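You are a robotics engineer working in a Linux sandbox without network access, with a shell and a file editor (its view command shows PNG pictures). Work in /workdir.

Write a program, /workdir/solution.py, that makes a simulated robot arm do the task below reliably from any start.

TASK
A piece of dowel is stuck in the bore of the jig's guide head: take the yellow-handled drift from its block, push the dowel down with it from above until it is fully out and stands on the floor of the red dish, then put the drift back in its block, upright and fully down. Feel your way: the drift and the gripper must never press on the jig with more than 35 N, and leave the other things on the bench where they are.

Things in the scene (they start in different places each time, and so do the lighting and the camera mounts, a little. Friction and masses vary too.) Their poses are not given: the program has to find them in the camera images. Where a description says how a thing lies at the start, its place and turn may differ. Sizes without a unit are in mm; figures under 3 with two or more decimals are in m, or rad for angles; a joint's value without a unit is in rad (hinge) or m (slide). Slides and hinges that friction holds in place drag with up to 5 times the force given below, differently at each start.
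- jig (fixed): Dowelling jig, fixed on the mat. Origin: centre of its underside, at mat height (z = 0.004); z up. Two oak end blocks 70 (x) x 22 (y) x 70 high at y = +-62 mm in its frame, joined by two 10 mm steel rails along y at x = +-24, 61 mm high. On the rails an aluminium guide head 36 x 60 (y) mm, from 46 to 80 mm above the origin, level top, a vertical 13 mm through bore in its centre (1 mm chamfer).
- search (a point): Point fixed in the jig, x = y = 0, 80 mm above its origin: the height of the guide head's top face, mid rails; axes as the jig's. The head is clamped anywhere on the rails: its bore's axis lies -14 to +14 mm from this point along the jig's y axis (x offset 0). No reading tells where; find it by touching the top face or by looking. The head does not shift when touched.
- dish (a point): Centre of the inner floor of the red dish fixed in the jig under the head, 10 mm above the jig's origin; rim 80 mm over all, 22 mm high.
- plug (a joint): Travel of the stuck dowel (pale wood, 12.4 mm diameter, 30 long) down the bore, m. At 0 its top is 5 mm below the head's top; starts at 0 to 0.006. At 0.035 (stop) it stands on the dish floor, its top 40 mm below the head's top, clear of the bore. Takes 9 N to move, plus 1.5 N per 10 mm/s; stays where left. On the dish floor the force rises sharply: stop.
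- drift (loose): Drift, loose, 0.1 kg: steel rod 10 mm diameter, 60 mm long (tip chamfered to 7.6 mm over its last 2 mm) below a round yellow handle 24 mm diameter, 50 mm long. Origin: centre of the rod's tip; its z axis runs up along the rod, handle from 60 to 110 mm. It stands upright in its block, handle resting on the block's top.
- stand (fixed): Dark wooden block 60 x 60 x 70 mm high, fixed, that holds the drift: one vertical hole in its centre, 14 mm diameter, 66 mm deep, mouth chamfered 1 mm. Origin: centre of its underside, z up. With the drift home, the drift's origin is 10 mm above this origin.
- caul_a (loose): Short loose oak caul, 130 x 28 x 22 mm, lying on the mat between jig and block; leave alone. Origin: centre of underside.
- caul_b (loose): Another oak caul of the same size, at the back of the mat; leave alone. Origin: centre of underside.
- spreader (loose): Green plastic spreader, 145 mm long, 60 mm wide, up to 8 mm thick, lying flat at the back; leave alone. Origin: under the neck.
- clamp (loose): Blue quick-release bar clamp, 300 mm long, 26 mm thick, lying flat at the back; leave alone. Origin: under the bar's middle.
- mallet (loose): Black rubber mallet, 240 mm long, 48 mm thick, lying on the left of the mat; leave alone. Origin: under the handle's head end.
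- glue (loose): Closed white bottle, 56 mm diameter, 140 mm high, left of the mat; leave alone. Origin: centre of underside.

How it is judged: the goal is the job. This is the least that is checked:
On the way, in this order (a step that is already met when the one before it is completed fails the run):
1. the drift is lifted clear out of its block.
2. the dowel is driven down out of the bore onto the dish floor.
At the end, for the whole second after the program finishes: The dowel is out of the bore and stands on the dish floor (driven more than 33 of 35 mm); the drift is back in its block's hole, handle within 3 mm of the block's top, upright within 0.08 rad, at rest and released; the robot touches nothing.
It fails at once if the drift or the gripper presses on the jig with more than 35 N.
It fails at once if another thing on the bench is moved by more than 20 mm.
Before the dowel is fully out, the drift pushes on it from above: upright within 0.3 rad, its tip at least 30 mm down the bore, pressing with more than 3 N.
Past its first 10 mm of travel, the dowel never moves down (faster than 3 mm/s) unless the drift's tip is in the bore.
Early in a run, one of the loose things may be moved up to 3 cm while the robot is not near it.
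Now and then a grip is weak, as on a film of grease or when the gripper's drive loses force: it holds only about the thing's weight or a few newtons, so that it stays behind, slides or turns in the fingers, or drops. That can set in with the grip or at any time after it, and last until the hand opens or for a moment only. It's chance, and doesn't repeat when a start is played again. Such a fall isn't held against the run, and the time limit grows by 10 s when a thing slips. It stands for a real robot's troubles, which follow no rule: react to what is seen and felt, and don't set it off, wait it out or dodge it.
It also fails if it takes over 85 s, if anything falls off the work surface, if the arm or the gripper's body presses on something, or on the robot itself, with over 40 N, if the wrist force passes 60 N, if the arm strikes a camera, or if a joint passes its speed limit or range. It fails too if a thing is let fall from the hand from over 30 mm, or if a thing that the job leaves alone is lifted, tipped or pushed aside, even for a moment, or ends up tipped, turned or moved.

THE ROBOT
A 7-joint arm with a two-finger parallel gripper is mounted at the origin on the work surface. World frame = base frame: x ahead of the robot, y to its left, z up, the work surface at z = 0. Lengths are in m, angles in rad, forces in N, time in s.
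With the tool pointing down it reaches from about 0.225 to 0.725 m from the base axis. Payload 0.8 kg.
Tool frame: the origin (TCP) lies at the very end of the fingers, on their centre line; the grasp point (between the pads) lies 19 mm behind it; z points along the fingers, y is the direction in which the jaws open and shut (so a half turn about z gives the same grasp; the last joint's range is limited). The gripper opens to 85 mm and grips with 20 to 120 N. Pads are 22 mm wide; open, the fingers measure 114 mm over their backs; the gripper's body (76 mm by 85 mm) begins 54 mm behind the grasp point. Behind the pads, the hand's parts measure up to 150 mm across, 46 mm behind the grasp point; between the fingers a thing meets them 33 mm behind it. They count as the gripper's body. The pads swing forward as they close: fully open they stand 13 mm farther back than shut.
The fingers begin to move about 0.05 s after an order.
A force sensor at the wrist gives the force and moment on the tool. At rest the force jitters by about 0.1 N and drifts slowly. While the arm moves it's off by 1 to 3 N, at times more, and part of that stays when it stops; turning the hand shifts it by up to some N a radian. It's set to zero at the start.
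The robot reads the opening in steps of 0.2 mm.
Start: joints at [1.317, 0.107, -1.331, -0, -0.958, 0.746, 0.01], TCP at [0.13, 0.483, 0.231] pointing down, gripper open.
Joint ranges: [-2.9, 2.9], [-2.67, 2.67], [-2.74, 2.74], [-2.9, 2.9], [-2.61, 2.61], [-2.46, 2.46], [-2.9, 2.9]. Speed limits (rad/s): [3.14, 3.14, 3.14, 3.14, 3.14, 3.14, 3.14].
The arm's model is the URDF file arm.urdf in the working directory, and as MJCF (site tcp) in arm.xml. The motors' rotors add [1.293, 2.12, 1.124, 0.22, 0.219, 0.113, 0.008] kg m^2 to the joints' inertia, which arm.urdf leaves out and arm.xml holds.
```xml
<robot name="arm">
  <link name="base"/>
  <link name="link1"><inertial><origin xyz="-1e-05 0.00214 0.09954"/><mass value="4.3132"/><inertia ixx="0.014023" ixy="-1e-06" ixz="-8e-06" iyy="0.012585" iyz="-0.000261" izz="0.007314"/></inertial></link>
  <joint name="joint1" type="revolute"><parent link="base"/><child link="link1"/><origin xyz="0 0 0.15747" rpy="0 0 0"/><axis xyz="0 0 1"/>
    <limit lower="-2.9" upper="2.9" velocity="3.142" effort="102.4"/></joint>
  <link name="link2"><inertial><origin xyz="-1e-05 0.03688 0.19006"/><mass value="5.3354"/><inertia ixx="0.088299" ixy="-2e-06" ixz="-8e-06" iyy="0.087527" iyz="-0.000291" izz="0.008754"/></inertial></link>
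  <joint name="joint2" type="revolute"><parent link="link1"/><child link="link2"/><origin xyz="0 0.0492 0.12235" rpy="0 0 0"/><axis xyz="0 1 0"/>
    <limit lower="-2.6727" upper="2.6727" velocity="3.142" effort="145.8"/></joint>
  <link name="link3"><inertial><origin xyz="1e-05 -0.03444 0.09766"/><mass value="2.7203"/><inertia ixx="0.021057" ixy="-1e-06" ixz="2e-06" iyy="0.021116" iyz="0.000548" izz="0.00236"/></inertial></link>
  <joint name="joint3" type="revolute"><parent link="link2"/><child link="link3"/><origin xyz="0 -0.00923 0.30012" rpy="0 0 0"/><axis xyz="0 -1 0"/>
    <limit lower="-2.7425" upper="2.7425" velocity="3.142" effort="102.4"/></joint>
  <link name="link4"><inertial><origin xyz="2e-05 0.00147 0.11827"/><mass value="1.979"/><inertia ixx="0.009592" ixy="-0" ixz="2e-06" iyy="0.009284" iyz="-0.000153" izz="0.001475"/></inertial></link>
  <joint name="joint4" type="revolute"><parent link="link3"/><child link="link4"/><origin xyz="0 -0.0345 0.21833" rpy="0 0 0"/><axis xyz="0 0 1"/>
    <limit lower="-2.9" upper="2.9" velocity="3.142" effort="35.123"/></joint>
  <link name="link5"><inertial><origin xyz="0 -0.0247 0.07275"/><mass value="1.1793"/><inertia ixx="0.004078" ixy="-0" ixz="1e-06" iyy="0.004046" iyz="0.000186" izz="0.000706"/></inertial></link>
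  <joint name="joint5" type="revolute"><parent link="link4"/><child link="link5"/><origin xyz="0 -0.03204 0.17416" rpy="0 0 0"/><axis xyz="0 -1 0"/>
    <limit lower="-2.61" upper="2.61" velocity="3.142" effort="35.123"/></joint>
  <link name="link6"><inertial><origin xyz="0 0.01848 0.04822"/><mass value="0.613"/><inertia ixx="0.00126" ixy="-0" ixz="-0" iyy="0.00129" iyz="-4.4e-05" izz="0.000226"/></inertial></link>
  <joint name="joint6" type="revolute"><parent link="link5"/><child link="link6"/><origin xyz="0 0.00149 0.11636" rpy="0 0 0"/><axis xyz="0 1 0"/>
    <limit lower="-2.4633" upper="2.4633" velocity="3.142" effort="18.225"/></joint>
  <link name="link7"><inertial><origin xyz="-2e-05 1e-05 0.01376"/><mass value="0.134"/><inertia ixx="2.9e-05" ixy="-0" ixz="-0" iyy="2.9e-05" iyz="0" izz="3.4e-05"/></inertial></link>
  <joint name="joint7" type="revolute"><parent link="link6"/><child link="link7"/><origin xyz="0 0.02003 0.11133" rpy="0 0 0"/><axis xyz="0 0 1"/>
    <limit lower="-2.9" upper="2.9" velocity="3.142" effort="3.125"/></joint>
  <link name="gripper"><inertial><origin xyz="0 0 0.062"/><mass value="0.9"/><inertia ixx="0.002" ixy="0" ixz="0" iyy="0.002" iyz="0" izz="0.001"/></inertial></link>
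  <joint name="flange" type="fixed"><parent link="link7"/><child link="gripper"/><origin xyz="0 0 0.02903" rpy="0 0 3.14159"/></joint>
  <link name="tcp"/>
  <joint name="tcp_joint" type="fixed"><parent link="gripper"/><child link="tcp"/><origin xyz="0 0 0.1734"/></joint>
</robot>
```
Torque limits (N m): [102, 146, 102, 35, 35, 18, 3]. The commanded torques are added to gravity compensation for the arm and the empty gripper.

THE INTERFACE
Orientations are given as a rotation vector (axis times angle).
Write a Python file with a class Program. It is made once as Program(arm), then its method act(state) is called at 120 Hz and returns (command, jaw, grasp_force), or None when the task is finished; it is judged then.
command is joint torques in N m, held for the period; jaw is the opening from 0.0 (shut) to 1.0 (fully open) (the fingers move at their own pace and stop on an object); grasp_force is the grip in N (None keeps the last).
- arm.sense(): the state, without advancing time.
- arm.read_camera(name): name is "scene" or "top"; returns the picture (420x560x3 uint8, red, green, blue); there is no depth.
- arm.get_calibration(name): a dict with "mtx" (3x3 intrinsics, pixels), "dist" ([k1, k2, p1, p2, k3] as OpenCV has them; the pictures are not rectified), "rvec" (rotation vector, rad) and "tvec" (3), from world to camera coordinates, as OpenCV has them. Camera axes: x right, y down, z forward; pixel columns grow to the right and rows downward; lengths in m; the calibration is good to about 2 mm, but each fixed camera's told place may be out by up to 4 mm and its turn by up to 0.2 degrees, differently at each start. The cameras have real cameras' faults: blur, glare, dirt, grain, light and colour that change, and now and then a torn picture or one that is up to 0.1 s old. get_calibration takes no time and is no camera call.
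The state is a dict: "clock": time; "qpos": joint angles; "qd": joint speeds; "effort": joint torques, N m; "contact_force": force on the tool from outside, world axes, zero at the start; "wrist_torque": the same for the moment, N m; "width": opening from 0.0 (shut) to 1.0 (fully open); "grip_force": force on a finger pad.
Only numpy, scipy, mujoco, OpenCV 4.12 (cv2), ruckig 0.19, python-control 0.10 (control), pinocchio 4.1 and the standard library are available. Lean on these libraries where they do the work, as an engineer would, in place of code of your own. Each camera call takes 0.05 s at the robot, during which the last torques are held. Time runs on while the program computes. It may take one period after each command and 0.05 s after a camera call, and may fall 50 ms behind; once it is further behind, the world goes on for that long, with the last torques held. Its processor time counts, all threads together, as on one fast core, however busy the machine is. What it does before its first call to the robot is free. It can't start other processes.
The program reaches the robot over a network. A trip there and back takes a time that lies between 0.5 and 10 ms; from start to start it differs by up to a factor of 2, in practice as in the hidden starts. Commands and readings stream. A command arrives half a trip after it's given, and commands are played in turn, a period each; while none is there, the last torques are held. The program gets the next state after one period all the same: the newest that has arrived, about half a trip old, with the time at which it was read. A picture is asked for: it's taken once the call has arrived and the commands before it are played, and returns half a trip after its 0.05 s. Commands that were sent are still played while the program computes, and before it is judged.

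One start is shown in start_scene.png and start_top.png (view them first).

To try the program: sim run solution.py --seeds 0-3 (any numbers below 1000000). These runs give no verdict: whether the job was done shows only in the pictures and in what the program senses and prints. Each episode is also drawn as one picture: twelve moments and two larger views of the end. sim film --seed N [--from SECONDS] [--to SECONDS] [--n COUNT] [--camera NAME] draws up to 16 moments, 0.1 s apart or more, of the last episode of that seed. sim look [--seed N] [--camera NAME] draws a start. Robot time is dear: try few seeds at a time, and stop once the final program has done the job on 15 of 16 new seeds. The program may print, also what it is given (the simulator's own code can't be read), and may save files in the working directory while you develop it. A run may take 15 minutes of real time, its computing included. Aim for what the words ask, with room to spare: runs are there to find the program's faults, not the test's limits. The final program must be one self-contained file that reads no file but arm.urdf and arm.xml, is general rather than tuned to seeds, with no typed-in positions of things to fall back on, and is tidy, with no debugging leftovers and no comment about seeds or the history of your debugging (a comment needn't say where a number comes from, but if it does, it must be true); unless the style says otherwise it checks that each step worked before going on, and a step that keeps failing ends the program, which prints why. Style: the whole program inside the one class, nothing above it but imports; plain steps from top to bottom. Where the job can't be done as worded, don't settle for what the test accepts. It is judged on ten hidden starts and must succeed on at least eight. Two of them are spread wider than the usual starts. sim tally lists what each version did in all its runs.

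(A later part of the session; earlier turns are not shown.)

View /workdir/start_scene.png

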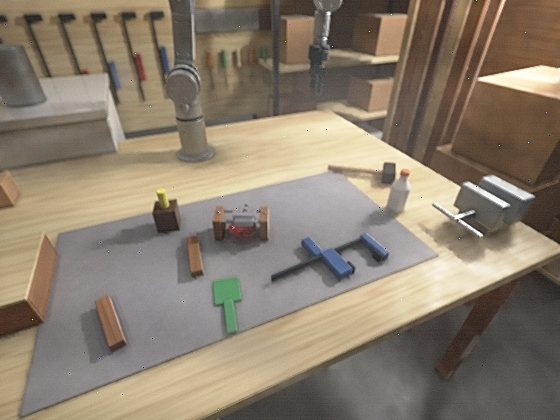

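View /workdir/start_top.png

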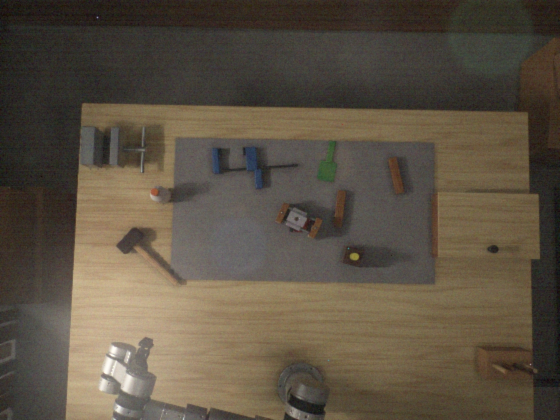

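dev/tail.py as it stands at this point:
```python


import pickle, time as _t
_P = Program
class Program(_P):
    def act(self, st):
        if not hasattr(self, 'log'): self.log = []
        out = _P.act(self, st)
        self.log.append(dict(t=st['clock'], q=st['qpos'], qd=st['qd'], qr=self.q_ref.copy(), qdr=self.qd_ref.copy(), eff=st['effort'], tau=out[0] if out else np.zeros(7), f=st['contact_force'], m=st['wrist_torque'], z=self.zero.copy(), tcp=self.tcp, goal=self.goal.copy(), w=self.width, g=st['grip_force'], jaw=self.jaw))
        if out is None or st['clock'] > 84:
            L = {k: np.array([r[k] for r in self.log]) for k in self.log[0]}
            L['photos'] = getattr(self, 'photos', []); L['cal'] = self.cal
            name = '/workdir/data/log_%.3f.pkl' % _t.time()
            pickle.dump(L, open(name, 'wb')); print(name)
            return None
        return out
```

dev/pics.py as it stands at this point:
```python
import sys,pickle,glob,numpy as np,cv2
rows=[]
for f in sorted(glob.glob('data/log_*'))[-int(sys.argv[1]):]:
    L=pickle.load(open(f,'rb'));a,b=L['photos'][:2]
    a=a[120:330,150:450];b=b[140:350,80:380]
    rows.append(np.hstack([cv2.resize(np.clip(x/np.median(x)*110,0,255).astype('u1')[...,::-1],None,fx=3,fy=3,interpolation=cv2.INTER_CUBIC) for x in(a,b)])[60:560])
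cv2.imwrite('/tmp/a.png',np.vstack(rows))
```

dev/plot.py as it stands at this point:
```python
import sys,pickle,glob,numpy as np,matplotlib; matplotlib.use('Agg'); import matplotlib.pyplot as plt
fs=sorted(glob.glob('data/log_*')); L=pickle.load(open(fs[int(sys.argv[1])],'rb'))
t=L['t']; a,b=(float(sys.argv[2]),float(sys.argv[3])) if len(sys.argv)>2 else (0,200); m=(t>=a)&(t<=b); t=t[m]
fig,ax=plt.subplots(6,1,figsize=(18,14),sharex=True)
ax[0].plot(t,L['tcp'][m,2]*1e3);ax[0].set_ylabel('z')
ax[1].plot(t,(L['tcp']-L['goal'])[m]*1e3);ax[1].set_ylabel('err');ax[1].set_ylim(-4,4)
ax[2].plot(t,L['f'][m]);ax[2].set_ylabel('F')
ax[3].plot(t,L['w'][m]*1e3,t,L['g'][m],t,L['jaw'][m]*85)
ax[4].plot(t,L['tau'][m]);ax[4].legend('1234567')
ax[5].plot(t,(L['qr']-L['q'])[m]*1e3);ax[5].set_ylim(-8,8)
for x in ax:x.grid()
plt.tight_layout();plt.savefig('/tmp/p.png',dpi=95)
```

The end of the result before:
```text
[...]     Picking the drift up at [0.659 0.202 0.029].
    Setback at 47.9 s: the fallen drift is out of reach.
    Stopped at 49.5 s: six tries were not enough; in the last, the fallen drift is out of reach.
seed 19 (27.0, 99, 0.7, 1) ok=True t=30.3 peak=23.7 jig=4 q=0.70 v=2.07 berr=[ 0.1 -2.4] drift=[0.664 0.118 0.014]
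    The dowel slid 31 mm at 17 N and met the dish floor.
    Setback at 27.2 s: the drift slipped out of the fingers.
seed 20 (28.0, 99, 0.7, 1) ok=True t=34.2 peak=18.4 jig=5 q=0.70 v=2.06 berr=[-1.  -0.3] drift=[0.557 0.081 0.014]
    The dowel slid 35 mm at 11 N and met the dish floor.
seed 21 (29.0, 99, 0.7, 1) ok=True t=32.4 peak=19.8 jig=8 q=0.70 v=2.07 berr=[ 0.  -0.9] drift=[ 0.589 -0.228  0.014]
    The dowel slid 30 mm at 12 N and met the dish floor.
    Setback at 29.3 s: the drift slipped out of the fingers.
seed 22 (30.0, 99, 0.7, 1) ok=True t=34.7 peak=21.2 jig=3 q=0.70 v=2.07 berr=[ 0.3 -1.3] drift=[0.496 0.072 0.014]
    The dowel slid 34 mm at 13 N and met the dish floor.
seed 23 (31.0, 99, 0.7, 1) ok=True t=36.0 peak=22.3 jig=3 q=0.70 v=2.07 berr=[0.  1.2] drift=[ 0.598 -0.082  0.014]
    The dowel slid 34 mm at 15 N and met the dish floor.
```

```bash
cd /workdir; export OMP_NUM_THREADS=1 OPENBLAS_NUM_THREADS=1; python dev/ltest.py "[(i+30,(t,*k)) for i,(t,k) in enumerate((t,k) for t in np.arange(8.7,30,1.7).round(1).tolist() for k in [(.2,.85,1),(99,2.5,0),(.2,.85,0),(99,1.3,1)])]" | cut -c1-130
```

```bash
cd /workdir; sed -i "s/if out is None or st\['clock'\] > 84:/if out is None or st['clock'] > 84.5:/" dev/tail.py; cat solution.py dev/tail.py dev/droptail.py > dev/run.py; sim run dev/run.py --seeds 2-5 | grep -v -e printed
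```

```text
seed 30 (8.7, 0.2, 0.85, 1) ok=True t=35.5 peak=21.6 jig=5 q=0.70 v=2.07 berr=[-0.4 -0.3] drift=[ 0.549 -0.073  0.014]
seed 31 (8.7, 99, 2.5, 0) ok=True t=49.8 peak=20.1 jig=6 q=0.70 v=2.09 berr=[-0.9  0.3] drift=[0.467 0.218 0.014]
seed 32 (8.7, 0.2, 0.85, 0) ok=True t=35.2 peak=26.6 jig=8 q=0.70 v=2.07 berr=[-0.7 -0.5] drift=[0.583 0.144 0.014]
seed 33 (8.7, 99, 1.3, 1) ok=True t=38.3 peak=21.0 jig=6 q=0.69 v=2.07 berr=[-2.  -0.2] drift=[0.582 0.277 0.014]
seed 34 (10.4, 0.2, 0.85, 1) ok=True t=50.5 peak=19.5 jig=5 q=0.69 v=2.07 berr=[-1.3 -1.5] drift=[ 0.651 -0.111  0.014]
seed 35 (10.4, 99, 2.5, 0) ok=True t=54.1 peak=21.0 jig=5 q=0.70 v=2.07 berr=[ 0.5 -0.5] drift=[ 0.556 -0.284  0.014]
seed 36 (10.4, 0.2, 0.85, 0) ok=True t=52.8 peak=29.2 jig=9 q=0.70 v=2.09 berr=[-0.2 -1.6] drift=[ 0.543 -0.274  0.014]
seed 37 (10.4, 99, 1.3, 1) ok=True t=50.2 peak=19.9 jig=4 q=0.70 v=2.09 berr=[1.7 1.9] drift=[ 0.603 -0.067  0.014]
seed 38 (12.1, 0.2, 0.85, 1) ok=True t=52.4 peak=23.9 jig=9 q=0.70 v=2.13 berr=[-0.8  0. ] drift=[ 0.508 -0.23   0.014]
seed 39 (12.1, 99, 2.5, 0) ok=True t=51.8 peak=20.0 jig=8 q=0.70 v=2.07 berr=[-1.6 -1.3] drift=[0.575 0.084 0.014]
seed 40 (12.1, 0.2, 0.85, 0) ok=True t=54.7 peak=18.5 jig=6 q=0.69 v=2.08 berr=[-0.3 -1.1] drift=[0.61  0.285 0.014]
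seed 41 (12.1, 99, 1.3, 1) ok=True t=52.3 peak=23.9 jig=8 q=0.70 v=2.07 berr=[-1.4  3. ] drift=[0.627 0.082 0.014]
seed 42 (13.8, 0.2, 0.85, 1) ok=True t=58.3 peak=25.8 jig=7 q=0.70 v=2.09 berr=[-0.  -0.6] drift=[ 0.552 -0.265  0.014]
seed 43 (13.8, 99, 2.5, 0) ok=True t=42.2 peak=21.4 jig=3 q=0.70 v=2.07 berr=[-0.3  1.1] drift=[0.461 0.056 0.014]
seed 44 (13.8, 0.2, 0.85, 0) ok=True t=39.2 peak=26.5 jig=3 q=0.70 v=2.07 berr=[0.1 0.6] drift=[0.511 0.152 0.014]
seed 45 (13.8, 99, 1.3, 1) ok=True t=59.6 peak=23.4 jig=5 q=0.69 v=2.08 berr=[-0.3  0.9] drift=[0.573 0.241 0.014]
seed 46 (15.5, 0.2, 0.85, 1) ok=True t=39.1 peak=18.9 jig=4 q=0.70 v=2.07 berr=[-2.5 -0.9] drift=[0.47  0.118 0.014]
seed 47 (15.5, 99, 2.5, 0) ok=True t=44.9 peak=25.7 jig=5 q=0.69 v=2.07 berr=[-0.4 -1.5] drift=[ 0.625 -0.165  0.014]
seed 48 (15.5, 0.2, 0.85, 0) ok=True t=40.7 peak=21.7 jig=3 q=0.69 v=2.07 berr=[ 0.1 -0.5] drift=[ 0.589 -0.178  0.014]
seed 49 (15.5, 99, 1.3, 1) ok=True t=38.6 peak=24.4 jig=5 q=0.69 v=2.06 berr=[2.8 0.7] drift=[ 0.588 -0.148  0.014]
seed 50 (17.2, 0.2, 0.85, 1) ok=True t=40.2 peak=20.4 jig=5 q=0.69 v=2.07 berr=[-0.9  1.2] drift=[0.643 0.187 0.014]
seed 51 (17.2, 99, 2.5, 0) ok=True t=38.6 peak=24.5 jig=6 q=0.70 v=2.07 berr=[0.5 1.9] drift=[ 0.523 -0.113  0.014]
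seed 52 (17.2, 0.2, 0.85, 0) ok=True t=40.6 peak=19.1 jig=3 q=0.70 v=2.07 berr=[-1.4  1.5] drift=[0.583 0.18  0.014]
seed 53 (17.2, 99, 1.3, 1) ok=True t=38.2 peak=23.6 jig=2 q=0.69 v=2.07 berr=[-0.9  0.2] drift=[0.616 0.132 0.014]
seed 54 (18.9, 0.2, 0.85, 1) ok=True t=37.3 peak=19.3 jig=0 q=0.70 v=2.07 berr=[0.8 0.9] drift=[ 0.57  -0.07   0.014]
seed 55 (18.9, 99, 2.5, 0) ok=True t=38.5 peak=22.1 jig=3 q=0.69 v=2.07 berr=[ 0.2 -1.8] drift=[0.652 0.105 0.014]
seed 56 (18.9, 0.2, 0.85, 0) ok=True t=38.4 peak=18.6 jig=2 q=0.74 v=2.37 berr=[-0.5  0.1] drift=[ 0.454 -0.294  0.014]
seed 57 (18.9, 99, 1.3, 1) ok=True t=43.3 peak=27.3 jig=4 q=0.70 v=2.07 berr=[-1.3 -1.8] drift=[ 0.559 -0.259  0.014]
seed 58 (20.6, 0.2, 0.85, 1) ok=True t=38.4 peak=21.8 jig=7 q=0.69 v=2.07 berr=[-0.3  2.3] drift=[0.654 0.111 0.014]
seed 59 (20.6, 99, 2.5, 0) ok=True t=41.1 peak=23.6 jig=8 q=0.69 v=2.07 berr=[-1.7 -1. ] drift=[0.641 0.081 0.014]
seed 60 (20.6, 0.2, 0.85, 0) ok=True t=38.0 peak=25.7 jig=3 q=0.70 v=2.09 berr=[ 0.9 -0.3] drift=[ 0.458 -0.064  0.014]
seed 61 (20.6, 99, 1.3, 1) ok=True t=40.3 peak=23.7 jig=5 q=0.69 v=2.07 berr=[-1.1  0.2] drift=[ 0.629 -0.218  0.014]
seed 62 (22.3, 0.2, 0.85, 1) ok=True t=39.7 peak=22.4 jig=8 q=0.69 v=2.07 berr=[ 1.6 -0.3] drift=[ 0.621 -0.243  0.014]
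seed 63 (22.3, 99, 2.5, 0) ok=True t=39.1 peak=23.2 jig=6 q=0.69 v=2.07 berr=[ 0.3 -1.5] drift=[ 0.68  -0.099  0.014]
seed 64 (22.3, 0.2, 0.85, 0) ok=True t=36.2 peak=18.7 jig=7 q=0.70 v=2.07 berr=[1.1 0.4] drift=[0.572 0.067 0.014]
seed 65 (22.3, 99, 1.3, 1) ok=True t=43.7 peak=22.9 jig=3 q=0.70 v=2.07 berr=[-2.1  1. ] drift=[ 0.571 -0.143  0.014]
seed 66 (24.0, 0.2, 0.85, 1) ok=True t=48.9 peak=25.0 jig=6 q=0.70 v=2.07 berr=[ 0.1 -0.9] drift=[0.61  0.068 0.014]
seed 67 (24.0, 99, 2.5, 0) ok=True t=36.6 peak=25.8 jig=4 q=0.70 v=2.07 berr=[ 1.5 -0.5] drift=[0.477 0.178 0.014]
seed 68 (24.0, 0.2, 0.85, 0) ok=True t=40.9 peak=24.3 jig=5 q=0.69 v=2.07 berr=[0.9 1.1] drift=[ 0.646 -0.218  0.014]
seed 69 (24.0, 99, 1.3, 1) ok=True t=45.3 peak=25.8 jig=8 q=0.69 v=2.07 berr=[-0.4 -0.8] drift=[ 0.572 -0.265  0.014]
seed 70 (25.7, 0.2, 0.85, 1) ok=True t=43.3 peak=18.4 jig=7 q=0.69 v=2.07 berr=[1.9 1.3] drift=[0.618 0.132 0.014]
seed 71 (25.7, 99, 2.5, 0) ok=True t=36.6 peak=24.9 jig=7 q=0.69 v=2.06 berr=[-0.9  3.4] drift=[0.573 0.24  0.014]
seed 72 (25.7, 0.2, 0.85, 0) ok=True t=32.8 peak=22.3 jig=7 q=0.70 v=2.07 berr=[0.6 0.3] drift=[0.452 0.108 0.014]
seed 73 (25.7, 99, 1.3, 1) ok=True t=34.6 peak=24.4 jig=5 q=0.70 v=2.07 berr=[ 1.3 -0.9] drift=[0.52  0.117 0.014]
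seed 74 (27.4, 0.2, 0.85, 1) ok=True t=35.7 peak=27.2 jig=12 q=0.70 v=2.07 berr=[ 0.3 -2.1] drift=[ 0.57  -0.219  0.014]
seed 75 (27.4, 99, 2.5, 0) ok=True t=36.9 peak=19.1 jig=6 q=0.70 v=2.06 berr=[-0.9 -0.3] drift=[0.486 0.216 0.014]
seed 76 (27.4, 0.2, 0.85, 0) ok=True t=34.5 peak=20.7 jig=7 q=0.69 v=2.07 berr=[ 1.5 -0.5] drift=[0.678 0.221 0.014]
seed 77 (27.4, 99, 1.3, 1) ok=True t=35.5 peak=22.8 jig=7 q=0.70 v=2.07 berr=[-0.7  2. ] drift=[ 0.577 -0.111  0.014]
seed 78 (29.1, 0.2, 0.85, 1) ok=True t=34.8 peak=24.4 jig=5 q=0.69 v=2.07 berr=[-1.4 -0.1] drift=[0.661 0.18  0.014]
seed 79 (29.1, 99, 2.5, 0) ok=True t=36.0 peak=18.9 jig=6 q=0.73 v=2.30 berr=[ 0.  -0.1] drift=[ 0.468 -0.281  0.014]
seed 80 (29.1, 0.2, 0.85, 0) ok=True t=33.4 peak=20.7 jig=6 q=0.70 v=2.07 berr=[-0.9  0.1] drift=[0.455 0.06  0.014]
seed 81 (29.1, 99, 1.3, 1) ok=True t=36.9 peak=26.9 jig=7 q=0.71 v=2.20 berr=[-1.3  1. ] drift=[ 0.5   -0.278  0.014]
```

```text
seed 2: stopped at 0.00 s: the program stopped with an error, or used up its computing time (0.0 s)
  peaks (forces smoothed over 0.04 s; joint_speed as a share of its limit): {'wrist_N': 0.0, 'joint_speed': 0.0}
    Traceback (most recent call last):
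      File "/workdir/dev/run.py", line 694, in act
        self.frac = 0.15 + 0.7 * (self.cal['top']['tvec'][0] * 1e4 % 1)
                                  ^^^^^^^^
    AttributeError: 'Program' object has no attribute 'cal'
seed 3: stopped at 0.00 s: the program stopped with an error, or used up its computing time (0.0 s)
  peaks (forces smoothed over 0.04 s; joint_speed as a share of its limit): {'wrist_N': 0.0, 'joint_speed': 0.0}
    Traceback (most recent call last):
      File "/workdir/dev/run.py", line 694, in act
        self.frac = 0.15 + 0.7 * (self.cal['top']['tvec'][0] * 1e4 % 1)
                                  ^^^^^^^^
    AttributeError: 'Program' object has no attribute 'cal'
seed 4: stopped at 0.00 s: the program stopped with an error, or used up its computing time (0.0 s)
  peaks (forces smoothed over 0.04 s; joint_speed as a share of its limit): {'wrist_N': 0.0, 'joint_speed': 0.0}
    Traceback (most recent call last):
      File "/workdir/dev/run.py", line 694, in act
        self.frac = 0.15 + 0.7 * (self.cal['top']['tvec'][0] * 1e4 % 1)
                                  ^^^^^^^^
    AttributeError: 'Program' object has no attribute 'cal'
seed 5: stopped at 0.00 s: the program stopped with an error, or used up its computing time (0.0 s)
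  peaks (forces smoothed over 0.04 s; joint_speed as a share of its limit): {'wrist_N': 0.0, 'joint_speed': 0.0}
    Traceback (most recent call last):
      File "/workdir/dev/run.py", line 694, in act
        self.frac = 0.15 + 0.7 * (self.cal['top']['tvec'][0] * 1e4 % 1)
                                  ^^^^^^^^
    AttributeError: 'Program' object has no attribute 'cal'
4 run
```

```bash
cd /workdir; sed -i "s/self\.cal\b/self.cameras/g" dev/tail.py dev/droptail.py; cat solution.py dev/tail.py dev/droptail.py > dev/run.py; sim run dev/run.py --seeds 2-5 | grep -v -e printed
```

```text
seed 2: ran (77.5 s, 0.96 s of it while the program computed)
  peaks (forces smoothed over 0.04 s; joint_speed as a share of its limit): {'wrist_N': 21.21, 'joint_speed': 0.66}
    HARNESS drop at 15.4083 [0.57356057 0.02581199 0.19835901]
    Setback at 15.8 s: the drift slipped out of the fingers.
    Picking the drift up at [0.372 0.298 0.02 ].
    The dowel slid 32 mm at 14 N and met the dish floor.
    Done: the dowel is out and the drift is back in its block.
    /workdir/data/log_1799216424.526.pkl
seed 3: ran (85.81 s, 0.67 s of it while the program computed)
  peaks (forces smoothed over 0.04 s; joint_speed as a share of its limit): {'wrist_N': 20.83, 'joint_speed': 0.67}
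    HARNESS drop at 15.4333 [0.51087454 0.08968717 0.19845897]
    Setback at 15.8 s: the drift slipped out of the fingers.
    Picking the drift up at [ 0.637 -0.041  0.016].
    The grip is weak: gripping anew.
    The dowel slid 30 mm at 13 N and met the dish floor.
    /workdir/data/log_1799216442.718.pkl
seed 4: ran (31.35 s, 2.27 s of it while the program computed)
  peaks (forces smoothed over 0.04 s; joint_speed as a share of its limit): {'wrist_N': 3.14, 'joint_speed': 0.65}
    HARNESS drop at 15.9333 [ 0.602888   -0.04409935  0.19847573]
    Setback at 16.3 s: the drift slipped out of the fingers.
    Picking the drift up at [0.704 0.037 0.016].
    Setback at 19.5 s: the fallen drift is out of reach.
    Picking the drift up at [0.703 0.037 0.016].
    Setback at 21.6 s: the fallen drift is out of reach.
    Picking the drift up at [0.704 0.037 0.016].
    Setback at 23.7 s: the fallen drift is out of reach.
    Picking the drift up at [0.703 0.037 0.016].
    Setback at 25.8 s: the fallen drift is out of reach.
    Picking the drift up at [0.704 0.037 0.016].
    Setback at 27.9 s: the fallen drift is out of reach.
    Stopped at 29.6 s: six tries were not enough; in the last, the fallen drift is out of reach.
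    /workdir/data/log_1799216379.963.pkl
seed 5: ran (85.81 s, 0.73 s of it while the program computed)
  peaks (forces smoothed over 0.04 s; joint_speed as a share of its limit): {'wrist_N': 6.35, 'joint_speed': 0.66}
    The grip is weak: gripping anew.
    HARNESS drop at 17.3833 [ 0.58517659 -0.08691046  0.19805288]
    Setback at 17.7 s: the drift slipped out of the fingers.
    Picking the drift up at [ 0.542 -0.208  0.095].
    Setback at 67.1 s: the grip weakened while lifting the drift.
    /workdir/data/log_1799216446.847.pkl
seed 2 drawn, picture: /workdir/pics/film_39_2.png
seed 3 drawn, picture: /workdir/pics/film_39_3.png
seed 4 drawn, picture: /workdir/pics/film_39_4.png
seed 5 drawn, picture: /workdir/pics/film_39_5.png
4 run
```

View /workdir/pics/film_39_3.png

```bash
cd /workdir; python - <<'E'
import pickle,glob,numpy as np,matplotlib; matplotlib.use('Agg'); import matplotlib.pyplot as plt
fs=sorted(glob.glob('data/log_*'))[-3:]
fig,ax=plt.subplots(6,1,figsize=(20,14))
for i,f in enumerate(fs):
    L=pickle.load(open(f,'rb'));t=L['t']
    ax[2*i].plot(t,L['tcp'][:,2]*1e3,t,L['g'],t,L['w']*1e3);ax[2*i+1].plot(t,L['f']-L['z']);ax[2*i].set_title(f)
    k=(t>25)&(t<60)&(L['g']>60);print(L['tcp'][k][::120].round(4)[:32]*1e3)
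for a in ax:a.grid();a.set_xticks(range(0,86,2))
plt.tight_layout();plt.savefig('/tmp/p.png',dpi=90)
E
```

View /tmp/p.png

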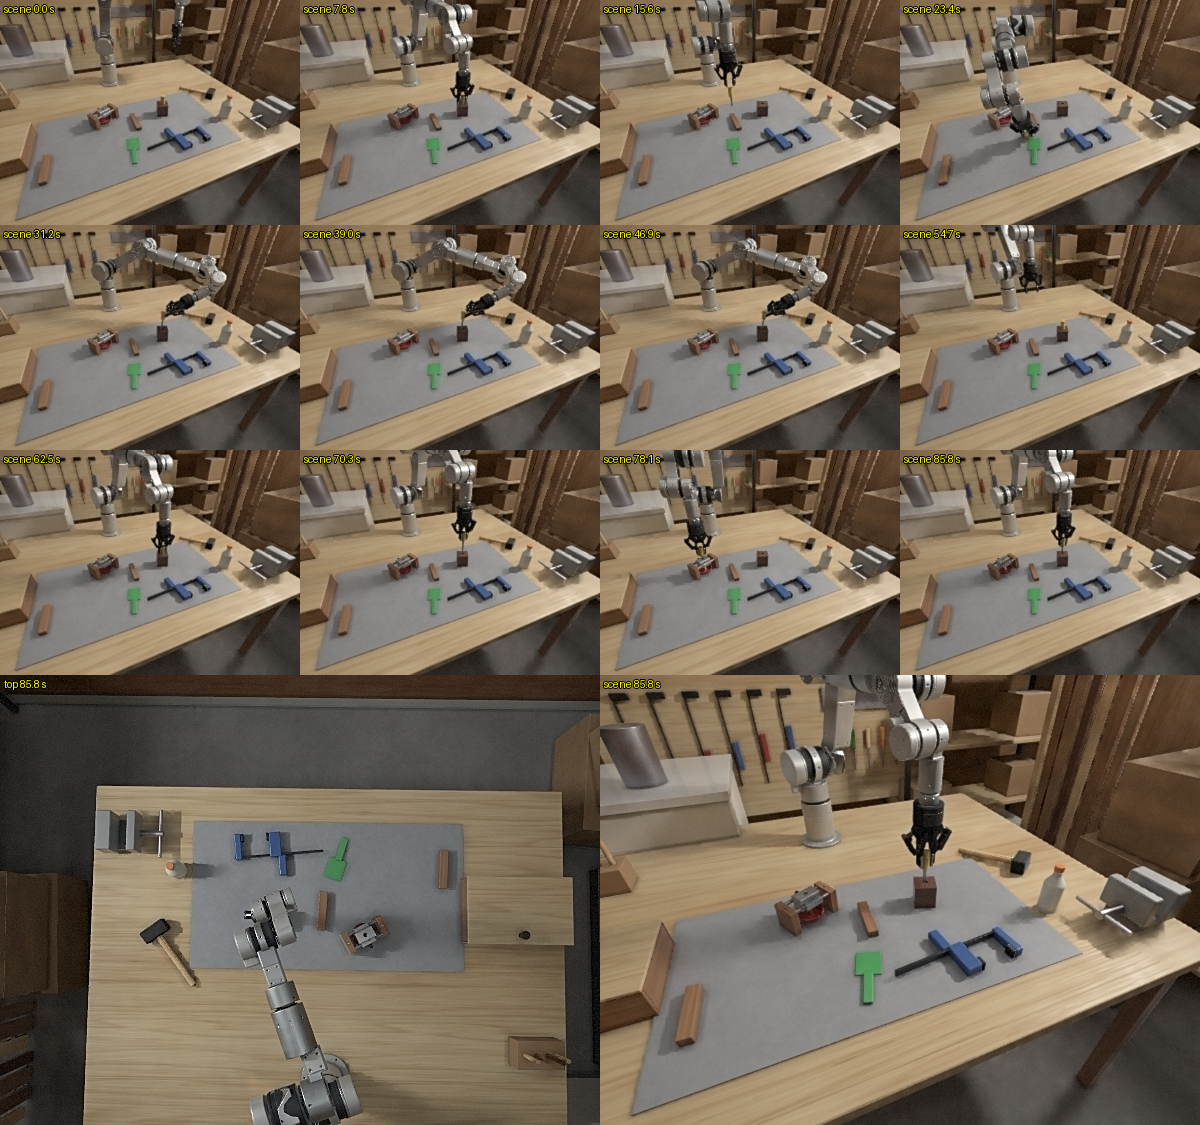

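```text
[[373.6 299.   15.3]
 [373.4 298.6 162. ]
 [377.1 292.5 198.5]
 [418.3 222.  201.9]
 [496.4  87.8 208.9]
 [565.3 -30.1 215. ]
 [588.6 -70.2 217. ]
 [589.6 -71.4 212.1]
 [589.3 -71.2 177.4]
 [589.3 -71.  154.2]
 [589.4 -71.  132.7]
 [588.7 -71.3 100.8]
 [588.2 -71.8  99.2]
 [585.8 -74.5  84.7]
 [585.8 -74.2  86.4]
 [585.4 -74.9  86. ]
 [586.6 -74.   86.2]
 [583.2 -74.4  85.5]
 [584.8 -74.4 193.2]
 [565.4  89.9 198. ]
 [561.6 123.8 188.3]
 [561.6 123.9 153.8]]
[[635.  -39.8 127.1]
 [632.1 -33.2 199. ]
 [583.4  71.1 206.6]
 [533.  179.6 216.6]
 [529.  188.2 217.1]
 [529.  188.4 187.2]
 [529.  188.5 158.7]
 [529.  188.5 157.2]
 [527.9 190.5 157.1]
 [528.8 189.6 157.3]
 [526.4 190.8 158.2]
 [526.4 190.9 157. ]
 [529.5 185.1 159.1]
 [529.  183.6 157.5]
 [531.2 187.3 157.9]
 [531.8 192.  157. ]
 [532.4 192.7 157.2]
 [523.3 187.7 158.6]
 [523.  187.5 157.5]
 [534.5 185.6 159.4]
 [534.1 184.4 157.5]
 [534.6 186.8 158.2]
 [526.7 195.  154.7]
 [527.3 195.1 133.8]
 [528.3 192.  104.2]
 [528.5 191.1  98.5]]
[[ 542.7 -206.8   93. ]
 [ 542.1 -206.6  195.5]
 [ 563.5 -141.5  201.8]
 [ 634.3   72.1  213.1]
 [ 658.   144.2  217.6]
 [ 658.4  144.8  201.2]
 [ 658.2  144.8  166.8]
 [ 658.6  144.2  160.1]
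 [ 658.   144.4  160.3]
 [ 655.2  141.6  160.4]
 [ 656.2  146.4  162.8]
 [ 655.7  145.9  160.3]
 [ 658.3  141.8  162. ]
 [ 658.5  140.2  152.2]
 [ 658.7  140.1  127.6]
 [ 659.   140.5  101. ]
 [ 656.4  146.2   78.2]
 [ 656.4  148.4   85.7]
 [ 656.3  144.2   86. ]
 [ 658.5  146.3   85.9]
 [ 655.   146.2   86.1]
 [ 654.9  146.6   91.2]]
```

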